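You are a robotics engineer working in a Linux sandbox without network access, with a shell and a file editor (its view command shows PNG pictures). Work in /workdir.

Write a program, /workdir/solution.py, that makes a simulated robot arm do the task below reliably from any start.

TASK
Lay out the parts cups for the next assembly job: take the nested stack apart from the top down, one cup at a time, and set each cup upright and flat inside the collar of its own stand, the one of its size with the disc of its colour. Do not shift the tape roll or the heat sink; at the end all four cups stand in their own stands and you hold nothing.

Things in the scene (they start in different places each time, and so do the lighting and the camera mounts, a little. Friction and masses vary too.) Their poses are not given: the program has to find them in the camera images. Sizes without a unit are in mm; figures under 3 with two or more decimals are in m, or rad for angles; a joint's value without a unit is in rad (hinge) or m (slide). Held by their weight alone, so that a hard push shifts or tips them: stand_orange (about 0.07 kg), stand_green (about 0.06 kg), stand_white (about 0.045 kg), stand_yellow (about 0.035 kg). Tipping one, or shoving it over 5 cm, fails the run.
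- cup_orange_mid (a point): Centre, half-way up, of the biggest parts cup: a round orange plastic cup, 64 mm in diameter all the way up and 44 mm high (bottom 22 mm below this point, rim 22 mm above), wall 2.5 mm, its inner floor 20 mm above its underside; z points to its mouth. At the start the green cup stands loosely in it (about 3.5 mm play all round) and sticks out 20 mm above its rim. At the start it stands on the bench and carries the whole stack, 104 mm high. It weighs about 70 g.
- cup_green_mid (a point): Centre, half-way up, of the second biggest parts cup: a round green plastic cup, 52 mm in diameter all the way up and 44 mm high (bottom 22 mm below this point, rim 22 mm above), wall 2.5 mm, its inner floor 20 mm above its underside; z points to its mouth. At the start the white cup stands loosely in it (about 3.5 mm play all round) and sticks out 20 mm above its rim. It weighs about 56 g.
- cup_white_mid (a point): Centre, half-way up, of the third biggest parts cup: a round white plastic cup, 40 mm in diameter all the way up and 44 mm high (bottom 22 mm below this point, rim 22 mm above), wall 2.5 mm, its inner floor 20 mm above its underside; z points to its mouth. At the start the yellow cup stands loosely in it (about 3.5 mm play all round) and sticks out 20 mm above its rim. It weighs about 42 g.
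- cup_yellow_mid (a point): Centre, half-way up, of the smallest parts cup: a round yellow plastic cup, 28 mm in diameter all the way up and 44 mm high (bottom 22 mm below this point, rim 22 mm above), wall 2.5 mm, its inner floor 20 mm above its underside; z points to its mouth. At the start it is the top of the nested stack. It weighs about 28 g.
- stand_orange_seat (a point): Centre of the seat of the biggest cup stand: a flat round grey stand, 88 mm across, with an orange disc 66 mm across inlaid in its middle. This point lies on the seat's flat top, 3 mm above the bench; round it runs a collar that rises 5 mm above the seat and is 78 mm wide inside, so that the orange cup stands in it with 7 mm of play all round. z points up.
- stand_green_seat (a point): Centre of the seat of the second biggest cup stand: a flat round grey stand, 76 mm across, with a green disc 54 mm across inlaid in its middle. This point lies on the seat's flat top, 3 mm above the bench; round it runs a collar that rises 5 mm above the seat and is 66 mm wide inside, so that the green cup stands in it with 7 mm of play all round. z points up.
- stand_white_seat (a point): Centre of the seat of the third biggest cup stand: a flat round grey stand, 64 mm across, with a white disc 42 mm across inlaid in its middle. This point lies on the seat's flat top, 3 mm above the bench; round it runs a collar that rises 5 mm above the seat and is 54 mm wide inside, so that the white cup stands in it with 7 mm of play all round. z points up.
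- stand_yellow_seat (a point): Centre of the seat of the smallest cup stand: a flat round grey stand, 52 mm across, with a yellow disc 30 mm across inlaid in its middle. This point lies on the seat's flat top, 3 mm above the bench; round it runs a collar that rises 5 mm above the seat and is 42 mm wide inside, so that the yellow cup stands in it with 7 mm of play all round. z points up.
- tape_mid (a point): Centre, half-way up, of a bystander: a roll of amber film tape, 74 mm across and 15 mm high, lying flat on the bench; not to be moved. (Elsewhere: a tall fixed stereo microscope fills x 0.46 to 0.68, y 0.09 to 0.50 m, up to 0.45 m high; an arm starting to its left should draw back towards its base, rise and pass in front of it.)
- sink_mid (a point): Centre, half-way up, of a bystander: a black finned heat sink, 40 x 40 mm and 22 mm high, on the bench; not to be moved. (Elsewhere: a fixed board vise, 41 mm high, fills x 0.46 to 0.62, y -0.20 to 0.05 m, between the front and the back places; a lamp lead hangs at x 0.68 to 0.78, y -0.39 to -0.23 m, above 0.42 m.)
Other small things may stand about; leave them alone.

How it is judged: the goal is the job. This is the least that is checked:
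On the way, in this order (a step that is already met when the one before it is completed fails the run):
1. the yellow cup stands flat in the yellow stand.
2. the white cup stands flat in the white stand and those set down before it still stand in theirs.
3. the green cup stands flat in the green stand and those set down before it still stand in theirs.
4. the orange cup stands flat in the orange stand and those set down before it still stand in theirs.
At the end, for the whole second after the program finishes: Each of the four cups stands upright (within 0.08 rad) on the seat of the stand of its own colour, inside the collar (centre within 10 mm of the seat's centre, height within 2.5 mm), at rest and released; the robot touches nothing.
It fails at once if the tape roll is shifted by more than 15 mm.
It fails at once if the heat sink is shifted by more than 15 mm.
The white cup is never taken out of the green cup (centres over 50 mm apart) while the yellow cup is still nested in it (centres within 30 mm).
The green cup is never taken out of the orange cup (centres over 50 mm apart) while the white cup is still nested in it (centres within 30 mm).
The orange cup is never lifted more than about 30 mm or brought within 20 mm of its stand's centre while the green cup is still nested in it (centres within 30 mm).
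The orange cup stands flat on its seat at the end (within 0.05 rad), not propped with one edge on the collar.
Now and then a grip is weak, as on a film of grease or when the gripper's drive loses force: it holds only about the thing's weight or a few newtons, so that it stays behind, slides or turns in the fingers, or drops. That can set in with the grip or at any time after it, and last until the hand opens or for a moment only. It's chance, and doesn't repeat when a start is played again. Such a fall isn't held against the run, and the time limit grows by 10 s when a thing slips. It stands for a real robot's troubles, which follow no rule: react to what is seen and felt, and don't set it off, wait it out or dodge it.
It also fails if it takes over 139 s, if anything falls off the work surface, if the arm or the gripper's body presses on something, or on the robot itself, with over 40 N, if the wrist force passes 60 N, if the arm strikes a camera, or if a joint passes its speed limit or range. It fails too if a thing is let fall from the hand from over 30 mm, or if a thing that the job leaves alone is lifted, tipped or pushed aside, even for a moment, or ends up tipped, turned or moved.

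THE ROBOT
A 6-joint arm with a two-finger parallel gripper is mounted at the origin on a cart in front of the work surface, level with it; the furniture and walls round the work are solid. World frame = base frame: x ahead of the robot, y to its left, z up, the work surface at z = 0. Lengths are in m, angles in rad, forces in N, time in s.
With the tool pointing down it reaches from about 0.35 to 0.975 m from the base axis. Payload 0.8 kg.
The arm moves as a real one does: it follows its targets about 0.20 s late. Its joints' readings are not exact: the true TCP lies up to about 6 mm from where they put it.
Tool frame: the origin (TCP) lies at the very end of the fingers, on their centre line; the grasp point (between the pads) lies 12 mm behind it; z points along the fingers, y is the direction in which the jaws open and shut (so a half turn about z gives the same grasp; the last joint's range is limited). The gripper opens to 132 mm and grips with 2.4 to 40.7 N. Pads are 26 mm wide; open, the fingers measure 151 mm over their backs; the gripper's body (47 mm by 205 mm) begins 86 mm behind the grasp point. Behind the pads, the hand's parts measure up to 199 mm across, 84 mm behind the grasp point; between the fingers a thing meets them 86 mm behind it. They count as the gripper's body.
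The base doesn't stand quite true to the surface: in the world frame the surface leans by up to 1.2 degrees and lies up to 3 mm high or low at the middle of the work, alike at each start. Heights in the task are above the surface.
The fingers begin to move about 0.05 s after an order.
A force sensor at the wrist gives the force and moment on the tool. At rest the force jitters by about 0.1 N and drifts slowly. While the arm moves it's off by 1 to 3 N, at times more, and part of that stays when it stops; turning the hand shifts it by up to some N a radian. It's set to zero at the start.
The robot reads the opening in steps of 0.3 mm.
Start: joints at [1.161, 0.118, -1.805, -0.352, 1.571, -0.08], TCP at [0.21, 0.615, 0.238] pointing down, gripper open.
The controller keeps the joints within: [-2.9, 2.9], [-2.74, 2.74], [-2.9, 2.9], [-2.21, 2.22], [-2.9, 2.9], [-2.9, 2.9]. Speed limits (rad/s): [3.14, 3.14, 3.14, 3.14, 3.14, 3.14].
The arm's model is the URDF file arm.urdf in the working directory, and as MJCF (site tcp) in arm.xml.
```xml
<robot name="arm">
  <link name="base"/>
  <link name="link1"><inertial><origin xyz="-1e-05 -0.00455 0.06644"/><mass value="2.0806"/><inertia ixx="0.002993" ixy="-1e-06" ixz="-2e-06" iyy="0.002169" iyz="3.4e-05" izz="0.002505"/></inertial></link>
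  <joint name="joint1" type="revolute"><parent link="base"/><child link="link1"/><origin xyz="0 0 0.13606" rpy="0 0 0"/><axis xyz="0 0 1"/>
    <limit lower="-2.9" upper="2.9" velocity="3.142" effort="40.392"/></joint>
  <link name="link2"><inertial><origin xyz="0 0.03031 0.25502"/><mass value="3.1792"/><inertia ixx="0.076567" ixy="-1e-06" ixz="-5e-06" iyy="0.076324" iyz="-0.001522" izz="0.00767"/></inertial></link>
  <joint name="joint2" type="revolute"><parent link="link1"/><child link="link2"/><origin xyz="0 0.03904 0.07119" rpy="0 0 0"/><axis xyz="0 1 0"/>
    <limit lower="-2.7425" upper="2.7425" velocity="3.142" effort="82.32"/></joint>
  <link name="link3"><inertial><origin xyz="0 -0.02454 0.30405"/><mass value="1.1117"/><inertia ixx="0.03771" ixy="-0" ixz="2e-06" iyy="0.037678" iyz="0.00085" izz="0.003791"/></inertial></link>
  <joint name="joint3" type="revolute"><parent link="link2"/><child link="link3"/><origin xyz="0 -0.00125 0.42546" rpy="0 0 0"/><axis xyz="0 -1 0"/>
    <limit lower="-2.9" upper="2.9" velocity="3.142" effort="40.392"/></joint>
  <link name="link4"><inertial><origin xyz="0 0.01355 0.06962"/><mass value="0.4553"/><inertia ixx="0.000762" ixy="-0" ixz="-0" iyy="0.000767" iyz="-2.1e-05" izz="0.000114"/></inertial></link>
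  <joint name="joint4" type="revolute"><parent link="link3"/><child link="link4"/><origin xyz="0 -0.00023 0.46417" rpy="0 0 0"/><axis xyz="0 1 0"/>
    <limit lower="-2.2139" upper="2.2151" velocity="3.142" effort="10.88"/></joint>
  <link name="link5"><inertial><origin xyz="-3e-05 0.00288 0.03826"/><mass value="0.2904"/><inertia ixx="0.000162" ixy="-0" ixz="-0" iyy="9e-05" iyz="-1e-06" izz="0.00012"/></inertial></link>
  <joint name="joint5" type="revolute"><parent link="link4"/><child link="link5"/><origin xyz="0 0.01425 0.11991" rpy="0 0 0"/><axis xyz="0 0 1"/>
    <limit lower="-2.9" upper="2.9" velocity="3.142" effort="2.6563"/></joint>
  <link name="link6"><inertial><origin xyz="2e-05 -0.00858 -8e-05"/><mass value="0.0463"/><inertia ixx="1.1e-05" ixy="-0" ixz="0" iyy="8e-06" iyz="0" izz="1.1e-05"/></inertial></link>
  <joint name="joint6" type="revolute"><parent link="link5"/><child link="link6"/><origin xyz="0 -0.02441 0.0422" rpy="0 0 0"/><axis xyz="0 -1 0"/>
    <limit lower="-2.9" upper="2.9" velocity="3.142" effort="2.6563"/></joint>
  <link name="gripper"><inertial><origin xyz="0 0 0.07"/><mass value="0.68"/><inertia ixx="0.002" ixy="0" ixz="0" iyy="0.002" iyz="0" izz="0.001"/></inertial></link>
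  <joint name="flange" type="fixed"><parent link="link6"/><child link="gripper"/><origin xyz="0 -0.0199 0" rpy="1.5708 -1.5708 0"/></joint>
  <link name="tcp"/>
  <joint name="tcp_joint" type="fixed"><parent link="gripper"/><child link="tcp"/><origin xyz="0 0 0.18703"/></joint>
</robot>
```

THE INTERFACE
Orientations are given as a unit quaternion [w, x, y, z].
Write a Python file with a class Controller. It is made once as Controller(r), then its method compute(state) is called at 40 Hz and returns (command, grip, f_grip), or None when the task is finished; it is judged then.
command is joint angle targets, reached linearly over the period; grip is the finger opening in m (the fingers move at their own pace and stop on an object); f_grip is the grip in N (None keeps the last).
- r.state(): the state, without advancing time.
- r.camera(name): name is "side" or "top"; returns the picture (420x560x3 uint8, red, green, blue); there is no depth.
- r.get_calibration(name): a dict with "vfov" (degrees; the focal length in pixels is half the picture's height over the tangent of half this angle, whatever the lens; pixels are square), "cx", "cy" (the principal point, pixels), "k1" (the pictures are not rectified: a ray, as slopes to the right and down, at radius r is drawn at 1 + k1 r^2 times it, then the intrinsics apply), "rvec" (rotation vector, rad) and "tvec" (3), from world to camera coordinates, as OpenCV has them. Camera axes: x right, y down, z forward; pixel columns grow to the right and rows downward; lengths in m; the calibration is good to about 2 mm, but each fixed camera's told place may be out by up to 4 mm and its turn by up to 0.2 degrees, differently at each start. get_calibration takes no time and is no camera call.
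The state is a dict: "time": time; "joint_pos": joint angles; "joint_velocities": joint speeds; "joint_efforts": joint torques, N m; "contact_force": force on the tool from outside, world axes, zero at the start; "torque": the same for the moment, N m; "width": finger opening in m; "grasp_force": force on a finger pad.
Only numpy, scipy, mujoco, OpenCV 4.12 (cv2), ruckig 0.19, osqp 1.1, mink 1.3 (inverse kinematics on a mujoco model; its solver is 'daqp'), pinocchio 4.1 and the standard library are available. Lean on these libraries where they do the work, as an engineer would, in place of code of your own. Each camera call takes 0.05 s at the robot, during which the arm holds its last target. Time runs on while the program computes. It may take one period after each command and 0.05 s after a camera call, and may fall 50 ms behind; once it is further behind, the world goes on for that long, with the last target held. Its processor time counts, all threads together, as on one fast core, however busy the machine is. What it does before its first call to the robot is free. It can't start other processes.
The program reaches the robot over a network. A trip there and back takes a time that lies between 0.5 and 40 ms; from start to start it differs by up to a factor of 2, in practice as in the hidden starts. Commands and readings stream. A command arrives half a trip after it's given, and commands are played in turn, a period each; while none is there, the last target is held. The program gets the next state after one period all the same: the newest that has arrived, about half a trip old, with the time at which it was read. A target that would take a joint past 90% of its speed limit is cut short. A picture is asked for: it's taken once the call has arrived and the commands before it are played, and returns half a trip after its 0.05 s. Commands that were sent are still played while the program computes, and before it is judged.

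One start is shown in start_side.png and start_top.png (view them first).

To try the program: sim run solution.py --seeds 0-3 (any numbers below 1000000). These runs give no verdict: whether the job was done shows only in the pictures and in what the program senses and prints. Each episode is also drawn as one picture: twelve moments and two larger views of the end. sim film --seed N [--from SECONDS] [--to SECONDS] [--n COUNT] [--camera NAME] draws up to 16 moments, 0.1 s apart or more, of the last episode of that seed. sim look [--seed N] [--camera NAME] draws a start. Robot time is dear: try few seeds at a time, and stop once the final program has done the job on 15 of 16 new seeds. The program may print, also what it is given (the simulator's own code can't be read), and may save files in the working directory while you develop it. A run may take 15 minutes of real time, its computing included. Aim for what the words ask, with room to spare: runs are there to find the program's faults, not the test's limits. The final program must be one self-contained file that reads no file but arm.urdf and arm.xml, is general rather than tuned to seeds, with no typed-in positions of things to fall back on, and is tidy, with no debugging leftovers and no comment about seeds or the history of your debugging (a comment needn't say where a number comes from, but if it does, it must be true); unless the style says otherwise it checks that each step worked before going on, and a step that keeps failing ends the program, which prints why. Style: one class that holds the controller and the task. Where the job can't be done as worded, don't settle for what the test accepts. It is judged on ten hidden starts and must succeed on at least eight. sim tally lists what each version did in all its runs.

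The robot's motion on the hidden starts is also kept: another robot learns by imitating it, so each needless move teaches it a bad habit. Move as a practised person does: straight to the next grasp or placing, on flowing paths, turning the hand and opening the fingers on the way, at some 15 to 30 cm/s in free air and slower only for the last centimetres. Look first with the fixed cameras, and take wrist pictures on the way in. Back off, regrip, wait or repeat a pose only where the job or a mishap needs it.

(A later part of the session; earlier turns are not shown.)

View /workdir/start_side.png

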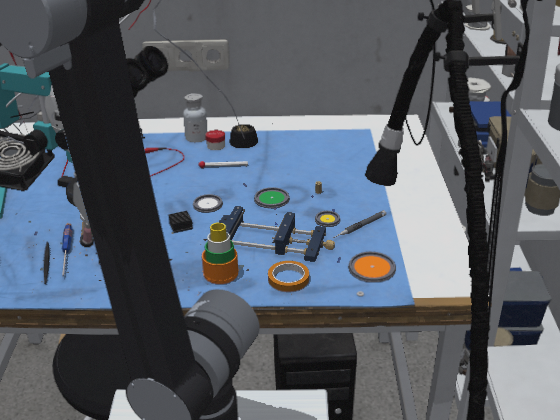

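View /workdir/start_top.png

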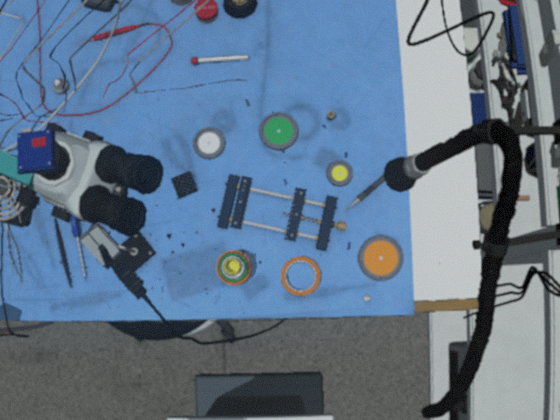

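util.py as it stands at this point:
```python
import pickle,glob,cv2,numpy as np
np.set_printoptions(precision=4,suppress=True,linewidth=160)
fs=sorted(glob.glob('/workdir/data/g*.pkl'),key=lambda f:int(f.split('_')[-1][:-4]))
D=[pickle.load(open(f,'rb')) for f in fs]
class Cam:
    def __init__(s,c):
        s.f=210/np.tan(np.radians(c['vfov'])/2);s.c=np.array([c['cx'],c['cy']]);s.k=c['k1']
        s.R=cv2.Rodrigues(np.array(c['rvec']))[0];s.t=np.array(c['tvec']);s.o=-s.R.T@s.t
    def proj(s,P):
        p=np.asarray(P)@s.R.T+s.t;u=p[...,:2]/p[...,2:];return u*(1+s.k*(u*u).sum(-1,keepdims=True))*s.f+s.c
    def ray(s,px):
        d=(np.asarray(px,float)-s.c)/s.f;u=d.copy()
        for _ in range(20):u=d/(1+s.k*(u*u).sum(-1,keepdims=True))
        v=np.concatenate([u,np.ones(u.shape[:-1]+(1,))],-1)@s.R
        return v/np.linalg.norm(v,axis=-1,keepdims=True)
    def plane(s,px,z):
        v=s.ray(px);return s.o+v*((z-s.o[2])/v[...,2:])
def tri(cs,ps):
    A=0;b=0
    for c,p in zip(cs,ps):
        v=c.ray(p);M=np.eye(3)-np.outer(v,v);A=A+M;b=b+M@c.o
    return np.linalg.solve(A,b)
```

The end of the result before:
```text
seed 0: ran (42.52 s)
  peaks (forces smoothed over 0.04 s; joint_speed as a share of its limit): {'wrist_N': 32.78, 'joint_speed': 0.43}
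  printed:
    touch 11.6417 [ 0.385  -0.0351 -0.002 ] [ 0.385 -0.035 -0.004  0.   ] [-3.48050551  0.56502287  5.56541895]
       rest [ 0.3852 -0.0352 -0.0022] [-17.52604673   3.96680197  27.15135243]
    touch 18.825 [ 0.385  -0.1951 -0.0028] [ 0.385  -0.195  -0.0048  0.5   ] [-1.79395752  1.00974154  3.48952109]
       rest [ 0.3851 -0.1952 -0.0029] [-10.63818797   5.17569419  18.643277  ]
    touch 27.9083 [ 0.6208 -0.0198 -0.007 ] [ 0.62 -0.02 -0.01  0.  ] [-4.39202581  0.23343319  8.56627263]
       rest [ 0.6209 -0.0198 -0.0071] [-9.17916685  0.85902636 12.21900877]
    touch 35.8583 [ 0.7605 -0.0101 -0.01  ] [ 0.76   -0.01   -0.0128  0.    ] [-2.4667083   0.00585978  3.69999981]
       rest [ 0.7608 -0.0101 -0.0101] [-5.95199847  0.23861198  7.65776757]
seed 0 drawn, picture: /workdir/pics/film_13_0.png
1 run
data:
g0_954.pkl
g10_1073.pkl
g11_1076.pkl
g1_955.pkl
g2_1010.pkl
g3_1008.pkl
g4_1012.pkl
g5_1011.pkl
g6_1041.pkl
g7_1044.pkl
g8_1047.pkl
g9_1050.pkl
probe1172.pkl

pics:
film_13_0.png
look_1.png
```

```bash
cd /workdir; python - <<'E'
from util import *
import mujoco
log,pics,cal=pickle.load(open('data/probe1172.pkl','rb'))
cs=[Cam(cal[n]) for n in('top','side')]
m=mujoco.MjModel.from_xml_path('arm.xml');d=mujoco.MjData(m)
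off=np.array([1.1668,0.1182,-1.8056,-0.337,1.574,-0.0802])-[1.161, 0.118, -1.805, -0.352, 1.571, -0.08]
def fk(q):
    d.qpos[:]=q;mujoco.mj_kinematics(m,d);return d.site_xpos[0].copy()
rows=[]
for st,t,sd in [pics[i] for i in(1,2,4,5,6,7)]:
    ims=[]
    for c,im in zip(cs,(t,sd)):
        im=cv2.resize((255*(im[60:360,110:450,::-1]/255)**.7).astype(np.uint8),None,fx=2,fy=2,interpolation=cv2.INTER_CUBIC)
        for q,col in((st['joint_pos'],(0,0,255)),(st['joint_pos']-off,(0,255,0))):
            p=fk(q)
            for P in (p,d.xpos[4],d.xpos[5]):
                u=(c.proj(P)-[110,60]+.5)*2-.5;cv2.circle(im,tuple(np.round(u).astype(int)),2,col,-1)
        ims.append(im)
    print(fk(st['joint_pos']),fk(st['joint_pos']-off)-fk(st['joint_pos']))
    rows.append(np.vstack(ims))
cv2.imwrite('a.png',np.hstack(rows[:3]));cv2.imwrite('b.png',np.hstack(rows[3:]))
t=np.array([l[0]['time'] for l in log]);Q=np.array([l[0]['joint_pos'] for l in log]);C=np.array([l[1] for l in log]);F=np.array([l[0]['contact_force'] for l in log])
P=np.array([fk(q) for q in Q]);PC=np.array([fk(q) for q in C])
W=np.array([[l[0]['width'],l[2],l[0]['grasp_force']] for l in log])
np.savez('p.npz',t=t,P=P,PC=PC,F=F,W=W,Q=Q,C=C)
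try:
    import matplotlib;matplotlib.use('Agg');import matplotlib.pyplot as pl
    f,a=pl.subplots(4,figsize=(18,13));a[0].plot(t,P);a[0].plot(t,PC,'--');a[1].plot(t,F);a[1].set_ylim(-5,5);a[2].plot(t,W[:,:2]);a[3].plot(t[8:],(P[8:]-PC[:-8]));[x.grid() for x in a];f.tight_layout();f.savefig('c.png')
except Exception as e:print(e)
E
```

View /workdir/a.png

View /workdir/b.png

View /workdir/pics/film_13_0.png

```text
[ 0.3987 -0.0347  0.1285] [ 0.0033 -0.0038  0.0029]
[ 0.3854 -0.0352  0.0187] [ 0.0034 -0.0038  0.0028]
[ 0.6207 -0.0201  0.0189] [ 0.0036 -0.0048  0.0029]
[ 0.7605 -0.01    0.0189] [ 0.0037 -0.0054  0.0029]
[ 0.6806 -0.      0.1304] [ 0.0037 -0.0049  0.0029]
[ 0.6794 -0.03    0.13  ] [ 0.0035 -0.0051  0.0029]
No module named 'matplotlib'
```

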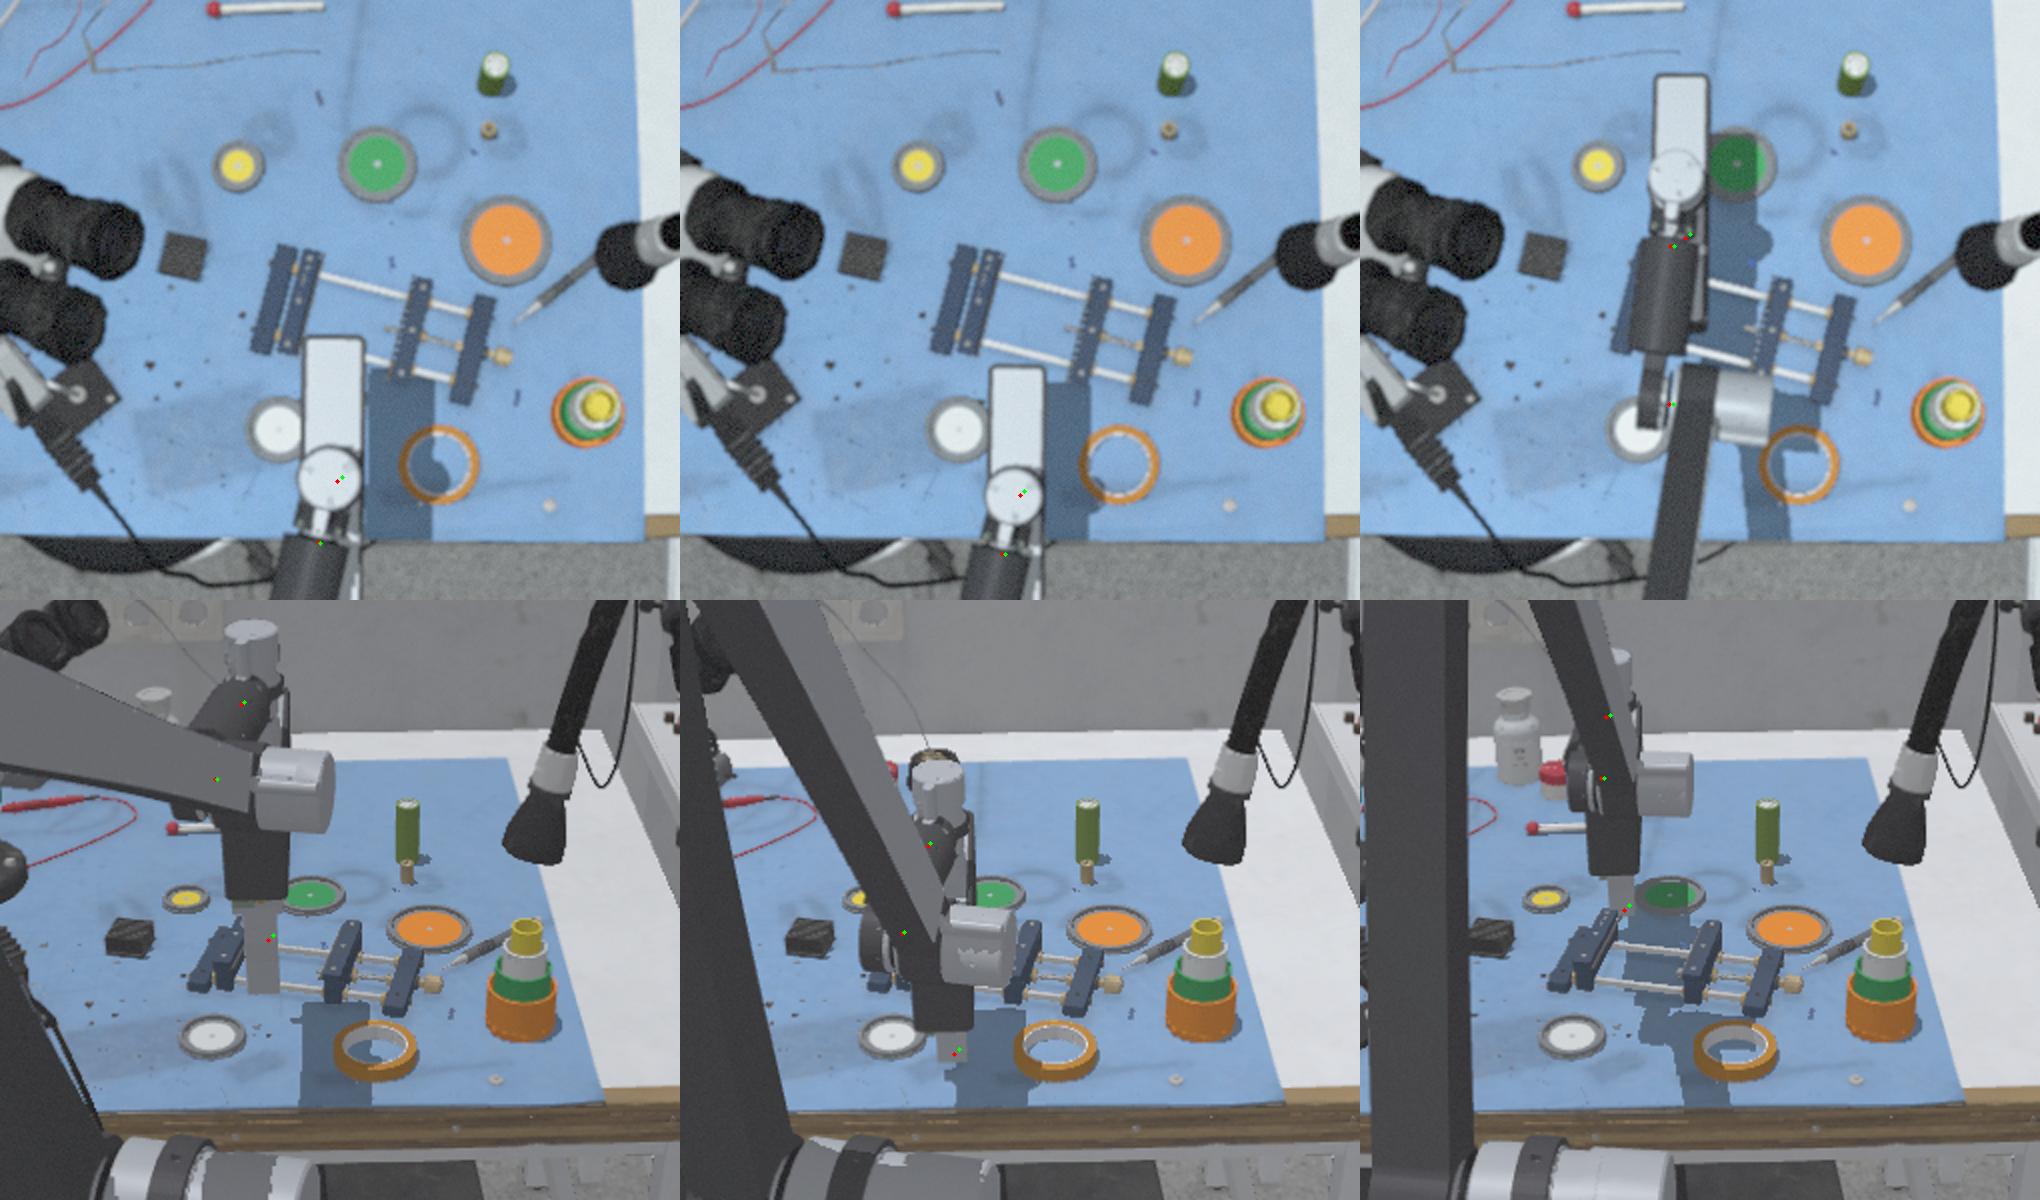

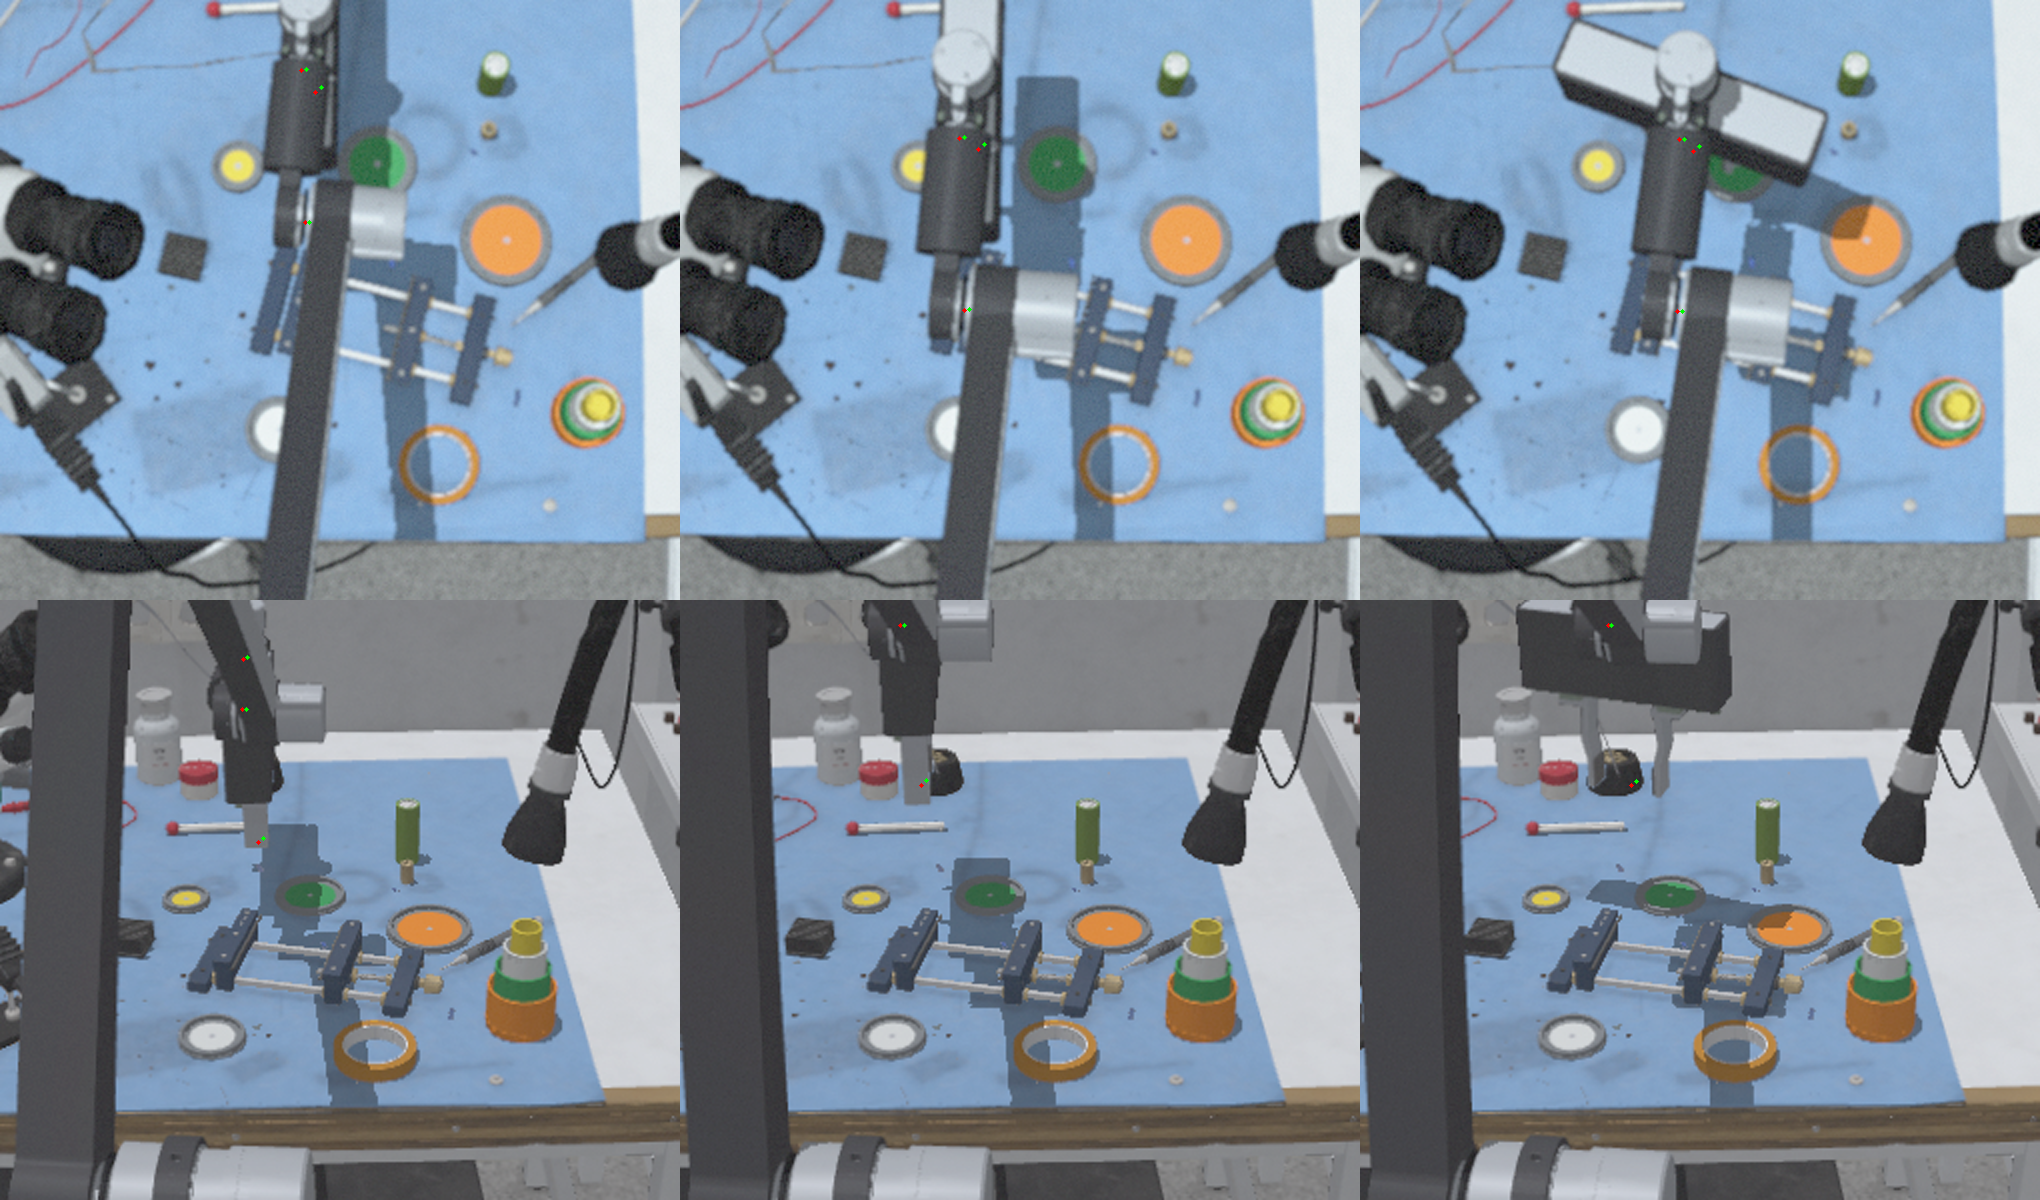

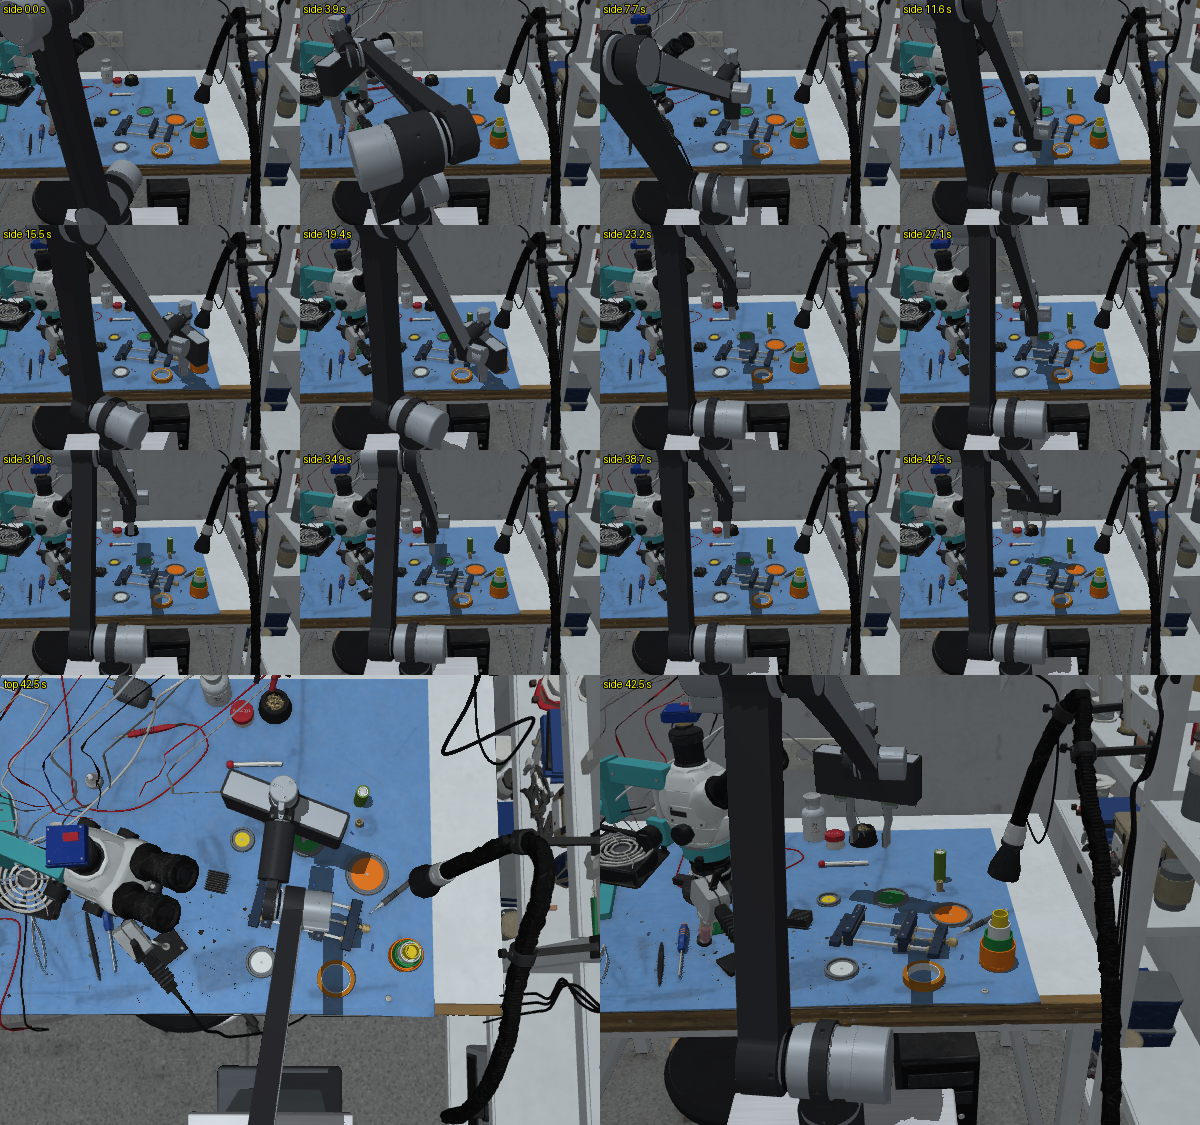

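```bash
cd /workdir; cat >> util.py <<'E'
def plot(t,panels,fn,W=1700,H=260):
    cols=[(0,0,220),(0,150,0),(220,0,0),(0,160,220),(180,0,180),(160,160,0),(90,90,90)]
    out=[]
    for name,Y,*lim in panels:
        Y=np.asarray(Y).reshape(len(t),-1);lo,hi=lim if lim else(Y.min(),Y.max()+1e-9)
        im=np.full((H,W,3),255,np.uint8);X=60+(t-t[0])/(t[-1]-t[0])*(W-70)
        for k in range(int(np.ceil(t[0])),int(t[-1])+1):
            x=int(60+(k-t[0])/(t[-1]-t[0])*(W-70));cv2.line(im,(x,0),(x,H),(225,)*3);cv2.putText(im,str(k),(x,H-2),0,.35,(0,0,0))
        for v in np.linspace(lo,hi,5):
            y=int(H-15-(v-lo)/(hi-lo)*(H-30));cv2.line(im,(60,y),(W,y),(225,)*3);cv2.putText(im,'%.3g'%v,(0,y),0,.4,(0,0,0))
        for j in range(Y.shape[1]):
            cv2.polylines(im,[np.c_[X,np.clip(H-15-(Y[:,j]-lo)/(hi-lo)*(H-30),0,H)].astype(np.int32)],False,cols[j%7],1,cv2.LINE_AA)
        cv2.putText(im,name,(70,14),0,.5,(0,0,0));out.append(im)
    cv2.imwrite(fn,np.vstack(out))
E
python - <<'E'
from util import *
z=np.load('p.npz');t,P,PC,F,W,Q,C=[z[k] for k in 't P PC F W Q C'.split()]
lag=lambda A,d:np.c_[tuple(np.interp(t-d,t,a) for a in A.T)]
plot(t,[('P',P),('F',F,-5,5),('W',W[:,:2]),('P-lagged',P-lag(PC,.24),-.01,.01),('Q-C',Q-lag(C,.24),-.05,.05),('q6',np.c_[Q[:,5],C[:,5]])],'c.png')
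for j in range(6):
    print(j,min((np.std((Q-lag(C,d))[t<36,j]),d) for d in np.arange(.1,.5,.01)))
i=np.searchsorted(t,11.4);print(np.c_[t,P[:,2]*1e3,PC[:,2]*1e3,F][i:i+28])
i=np.searchsorted(t,8);print(np.c_[t,P[:,2]*1e3,PC[:,2]*1e3,F][i-10:i+45:2])
print(np.c_[t,Q[:,5],C[:,5]][-70::4])
E
```

View /workdir/c.png

```text
0 (np.float64(0.0016554072934205205), np.float64(0.2599999999999999))
1 (np.float64(0.0041532533869240084), np.float64(0.2699999999999999))
2 (np.float64(0.004455205862039587), np.float64(0.2699999999999999))
3 (np.float64(0.004432375992529347), np.float64(0.2599999999999999))
4 (np.float64(0.002561169333286444), np.float64(0.3899999999999999))
5 (np.float64(0.0028303125884072736), np.float64(0.2599999999999999))
[[ 11.4167  -0.3204  -2.4     -0.3965  -0.197   -0.2202]
 [ 11.4417  -0.5081  -2.6     -0.3236  -0.0767  -0.3061]
 [ 11.4667  -0.6945  -2.8     -0.4079   0.0464  -0.2973]
 [ 11.4917  -0.9047  -3.      -0.3971   0.1694  -0.2709]
 [ 11.5167  -1.1179  -3.2     -0.3392   0.0856  -0.1287]
 [ 11.5417  -1.2857  -3.4     -0.2573   0.0171  -0.1822]
 [ 11.5667  -1.5085  -3.6     -0.319    0.2361   0.0031]
 [ 11.5917  -1.7071  -3.8     -0.3228   0.2629   0.1722]
 [ 11.6167  -1.9058  -4.      -0.446    0.0754   0.1056]
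 [ 11.6417  -2.0216  -4.      -3.7611   0.6542   5.6327]
 [ 11.6667  -2.0266  -4.      -5.4134   1.0022   7.9961]
 [ 11.6917  -2.0592  -4.      -7.9372   1.666   11.9851]
 [ 11.7167  -2.0923  -4.     -10.2479   2.1416  15.5274]
 [ 11.7417  -2.1255  -4.     -11.6071   2.4711  17.7731]
 [ 11.7667  -2.1273  -4.     -13.3908   2.9047  20.45  ]
 [ 11.7917  -2.1423  -4.     -14.5885   3.2523  22.2171]
 [ 11.8167  -2.1695  -4.     -15.4594   3.4328  23.5932]
 [ 11.8417  -2.1807  -4.     -16.2866   3.5719  24.7955]
 [ 11.8667  -2.1846  -4.     -16.9558   3.6886  25.7371]
 [ 11.8917  -2.1857  -4.     -16.8503   3.7603  25.996 ]
 [ 11.9167  -2.1875  -4.     -17.2641   3.91    26.6093]
 [ 11.9417  -2.1944  -4.     -17.5149   4.135   26.8424]
 [ 11.9667  -2.1898  -4.     -17.6291   4.1237  26.8919]
 [ 11.9917  -2.1749  -4.     -17.6719   4.1109  27.1683]
 [ 12.0167  -2.1928  -4.     -17.7173   4.0576  27.0568]
 [ 12.0417  -2.1841  -3.7529 -17.8066   4.056   27.2187]
 [ 12.0667  -2.1725  -3.0285 -17.7262   3.9277  27.2767]
 [ 12.0917  -2.195   -1.8518 -17.716    4.1264  27.3431]]
[[  7.7583 106.2386  56.4491  -0.5796   0.5077   0.7276]
 [  7.8083  97.9084  47.037    0.1742   0.5025  -0.0653]
 [  7.8583  88.951   38.4478   0.3312   0.1968   0.9638]
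 [  7.9083  79.5223  30.9805  -0.3845   1.173    0.8355]
 [  7.9583  69.896   24.9344  -0.4035   0.3382  -0.0764]
 [  8.0083  60.4963  20.6086  -0.5567  -0.3278  -0.3361]
 [  8.0583  51.6155  18.3023  -0.1945   0.3999  -0.5847]
 [  8.1083  43.4831  18.      -0.3046  -0.0133   0.221 ]
 [  8.1583  36.3943  18.      -0.7343  -0.0721  -0.3608]
 [  8.2083  30.6438  18.      -1.027    0.5219  -0.0113]
 [  8.2583  26.5123  18.       0.1131  -0.1224  -0.4268]
 [  8.3083  23.9455  18.      -0.4408  -0.0852  -0.17  ]
 [  8.3583  22.3472  18.      -0.2981  -0.4918   0.0137]
 [  8.4083  21.2653  18.      -0.3339  -0.0105   0.101 ]
 [  8.4583  20.37    18.      -0.3503   0.1551   0.1093]
 [  8.5083  19.7267  18.      -0.2347   0.463   -0.0713]
 [  8.5583  19.3317  18.      -0.1559   0.1611   0.0919]
 [  8.6083  19.0234  18.      -0.2292  -0.1363  -0.1594]
 [  8.6583  18.7759  18.      -0.2723  -0.1639  -0.1754]
 [  8.8917  18.1792  17.8     -0.2806   0.0892   0.0673]
 [  8.9417  18.1207  17.4     -0.2069   0.0353  -0.0201]
 [  8.9917  18.0868  17.      -0.2872   0.0377   0.1568]
 [  9.0417  18.0346  16.6     -0.2886   0.0712   0.1427]
 [  9.0917  17.9159  16.2     -0.4801  -0.0281   0.1962]
 [  9.1417  17.6757  15.8     -0.1943   0.1441   0.2209]
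 [  9.1917  17.326   15.4     -0.2835  -0.1779   0.147 ]
 [  9.2417  16.971   15.      -0.3472   0.0839   0.0577]
 [  9.2917  16.6173  14.6     -0.0823   0.0353   0.0249]]
[[39.2667 -1.8358 -2.1065]
 [39.3667 -1.9305 -2.2349]
 [39.4667 -2.0393 -2.369 ]
 [39.5667 -2.16   -2.5052]
 [39.6667 -2.2897 -2.6401]
 [39.7667 -2.4234 -2.7703]
 [39.8667 -2.5572 -2.8922]
 [39.9667 -2.6882 -3.0025]
 [40.0667 -2.7985 -3.0976]
 [40.1667 -2.8574 -3.1741]
 [40.2667 -2.8832 -3.2285]
 [40.3667 -2.8936 -3.2573]
 [40.4667 -2.8976 -3.2611]
 [40.5667 -2.8991 -3.2611]
 [40.6667 -2.8997 -3.2611]
 [40.7667 -2.8999 -3.2611]
 [40.8667 -2.9    -3.2611]
 [40.9667 -2.9    -3.2611]]
```

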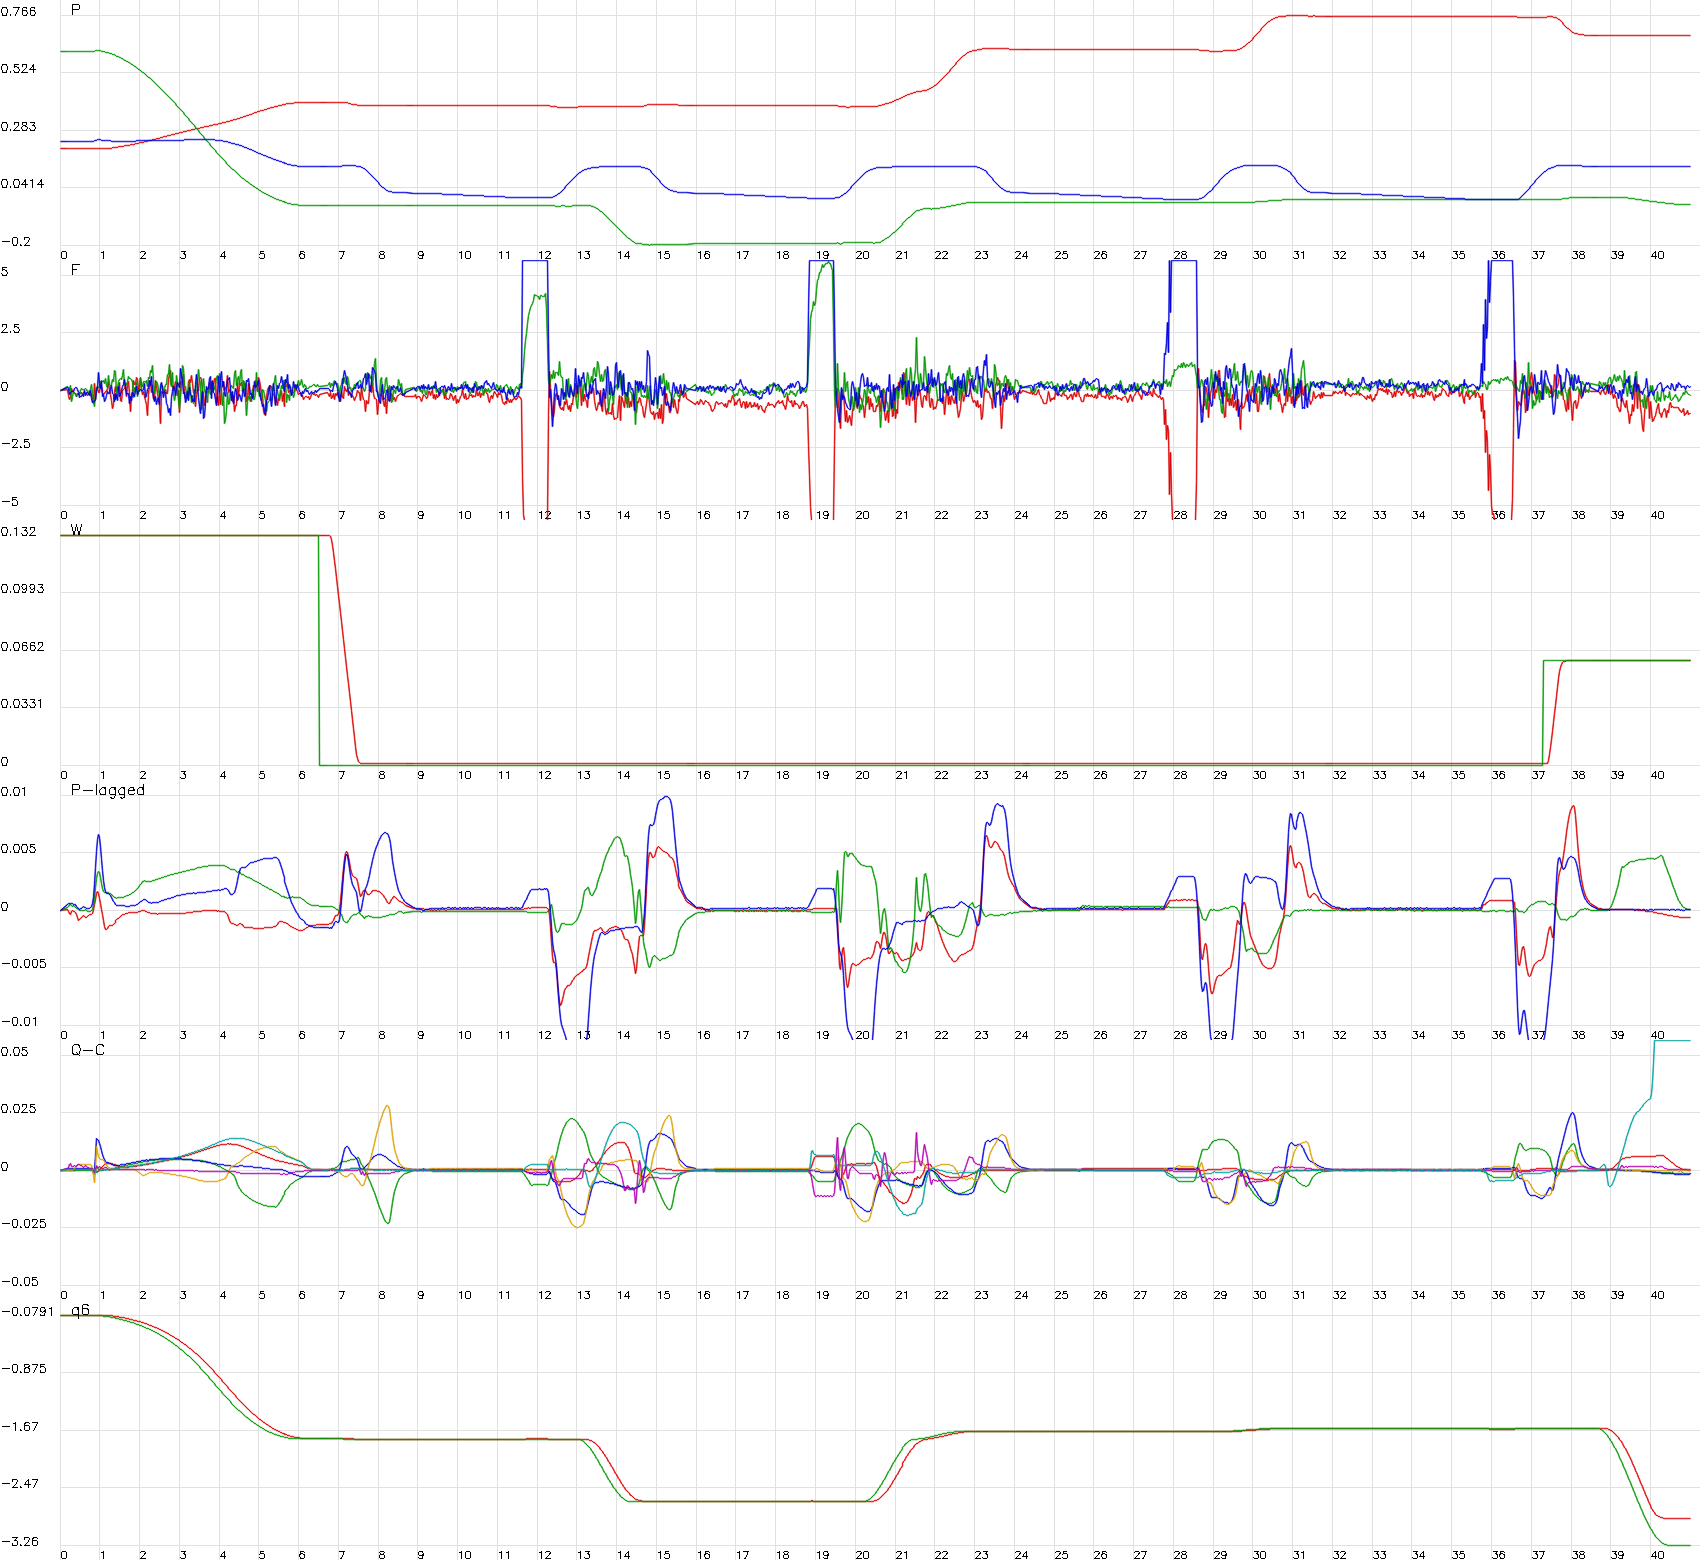

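```bash
cd /workdir; python - <<'E'
from util import *
from scipy.signal import lfilter
from scipy.optimize import least_squares
z=np.load('p.npz');t,P,PC,F,W,Q,C=[z[k] for k in 't P PC F W Q C'.split()]
for a in(12.0,14.3,36.2):
  i=np.searchsorted(t,a);print(np.c_[t,P[:,0]*1e3,P[:,2]*1e3,PC[:,0]*1e3,PC[:,2]*1e3][i:i+60:4].round(1))
T=np.arange(0,38,.005);ok=(np.abs(F[:,2])<2)&(t<37.9)&(t>1.5)
for j in range(6):
    def f(p):
        c=np.interp(T-p[0],t,C[:,j])-C[0,j];a=np.exp(-.005/p[1]);y=lfilter([1-a],[1,-a],c)+C[0,j]
        return (np.interp(t,T,y)-Q[:,j])[ok]
    r=least_squares(f,[.1,.1],bounds=([0,.001],[1,1]));print(j,r.x,r.fun.std())
log,pics,cal=pickle.load(open('data/probe1172.pkl','rb'))
import mujoco
m=mujoco.MjModel.from_xml_path('arm.xml');d=mujoco.MjData(m)
off=np.array([1.1668,0.1182,-1.8056,-0.337,1.574,-0.0802])-[1.161, 0.118, -1.805, -0.352, 1.571, -0.08]
c=Cam(cal['top']);s=Cam(cal['side']);out=[];o2=[]
for st,tp,sd in [pics[i] for i in(1,2,3,4,7)]:
    d.qpos[:]=st['joint_pos']-off;mujoco.mj_kinematics(m,d);p=d.site_xpos[0];R=d.site_xmat[0].reshape(3,3)
    X,Y=np.meshgrid(np.arange(-.06,.06,.0004),np.arange(-.13,.13,.0004))
    u=c.proj(p+np.stack([X,Y,0*X-.175],-1)@R.T).astype(np.float32)
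    im=cv2.remap(tp[...,::-1].copy(),u[...,0],u[...,1],cv2.INTER_CUBIC)
    for x in(-.0235,0,.0235):cv2.line(im,(int((x+.06)/.0004),0),(int((x+.06)/.0004),700),(0,0,255))
    for y in(-.1025,0,.1025):cv2.line(im,(0,int((y+.13)/.0004)),(300,int((y+.13)/.0004)),(0,0,255))
    out.append(im)
st,tp,sd=pics[7]
Y,Z=np.meshgrid(np.arange(-.15,.15,.0004),np.arange(-.24,.02,.0004));X=0*Y
o2=[]
for x in(-.0235,.0235):
    u=s.proj(p+np.stack([X+x,Y,Z],-1)@R.T).astype(np.float32);im=cv2.remap(sd[...,::-1].copy(),u[...,0],u[...,1],cv2.INTER_CUBIC)
    for zz in(0,-.098,-.15,-.175,-.187):cv2.line(im,(0,int((zz+.24)/.0004)),(750,int((zz+.24)/.0004)),(0,0,255))
    o2.append(im)
print(R)
cv2.imwrite('a.png',np.vstack([np.hstack(out),np.hstack(o2)]))
E
```

View /workdir/a.png

```text
[[ 12.  385.2  -2.2 385.   -4. ]
 [ 12.1 385.2  -2.2 385.   -0.2]
 [ 12.2 385.2  -2.2 385.    9.9]
 [ 12.3 384.6  -1.8 385.   24.9]
 [ 12.4 380.5   1.8 385.   43.2]
 [ 12.5 378.8  12.3 385.   63. ]
 [ 12.6 376.8  25.7 385.   82.8]
 [ 12.7 378.2  43.9 385.  101.1]
 [ 12.8 378.5  62.4 385.  116.1]
 [ 12.9 379.   80.6 385.  126.2]
 [ 13.  379.3  96.7 385.  130. ]
 [ 13.1 379.6 109.2 385.  130. ]
 [ 13.2 379.9 116.5 385.  130. ]
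 [ 13.3 381.4 121.8 385.  130. ]
 [ 13.4 383.  125.5 385.  130. ]]
[[ 14.3 382.  128.5 385.  130. ]
 [ 14.4 380.7 128.5 385.  127.4]
 [ 14.5 381.  128.6 385.  117. ]
 [ 14.6 382.8 127.4 385.  101. ]
 [ 14.7 385.2 123.3 385.   81.6]
 [ 14.8 390.  115.1 385.   61.4]
 [ 14.9 389.5  97.  385.   42.6]
 [ 15.  390.4  78.5 385.   27.8]
 [ 15.1 390.2  59.4 385.   19.2]
 [ 15.2 390.   43.  385.   18. ]
 [ 15.3 389.7  31.4 385.   18. ]
 [ 15.4 389.3  25.6 385.   18. ]
 [ 15.5 387.8  22.  385.   18. ]
 [ 15.6 386.7  20.3 385.   18. ]
 [ 15.7 386.1  19.3 385.   18. ]]
[[ 36.2 760.8 -10.1 760.  -12.8]
 [ 36.3 760.8 -10.1 760.  -10.7]
 [ 36.4 760.8 -10.1 760.   -2.2]
 [ 36.5 760.8 -10.1 760.   11.5]
 [ 36.6 759.6 -10.  760.   28.8]
 [ 36.7 755.2  -5.3 760.   48.4]
 [ 36.8 756.9  12.9 760.   68.8]
 [ 36.9 754.6  29.7 760.   88.4]
 [ 37.  754.6  48.8 760.  105.7]
 [ 37.1 755.4  69.1 760.  119.4]
 [ 37.2 755.6  87.3 760.  127.9]
 [ 37.3 755.9 103.  759.6 130. ]
 [ 37.4 757.7 116.4 751.  130. ]
 [ 37.5 758.2 124.6 734.7 130. ]
 [ 37.6 755.6 130.8 715.  130. ]]
0 [0.2007 0.0639] 0.0013820713701396643
1 [0.1635 0.1076] 0.0027741148627937217
2 [0.1686 0.1084] 0.004286095362519727
3 [0.1455 0.1243] 0.0010377876558726015
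4 [0.8467 0.0038] 0.0022444460871371853
5 [0.1535 0.1083] 0.000824529987875927
[[-0.9329  0.3598  0.0153]
 [ 0.3597  0.933  -0.0049]
 [-0.016   0.001  -0.9999]]
```

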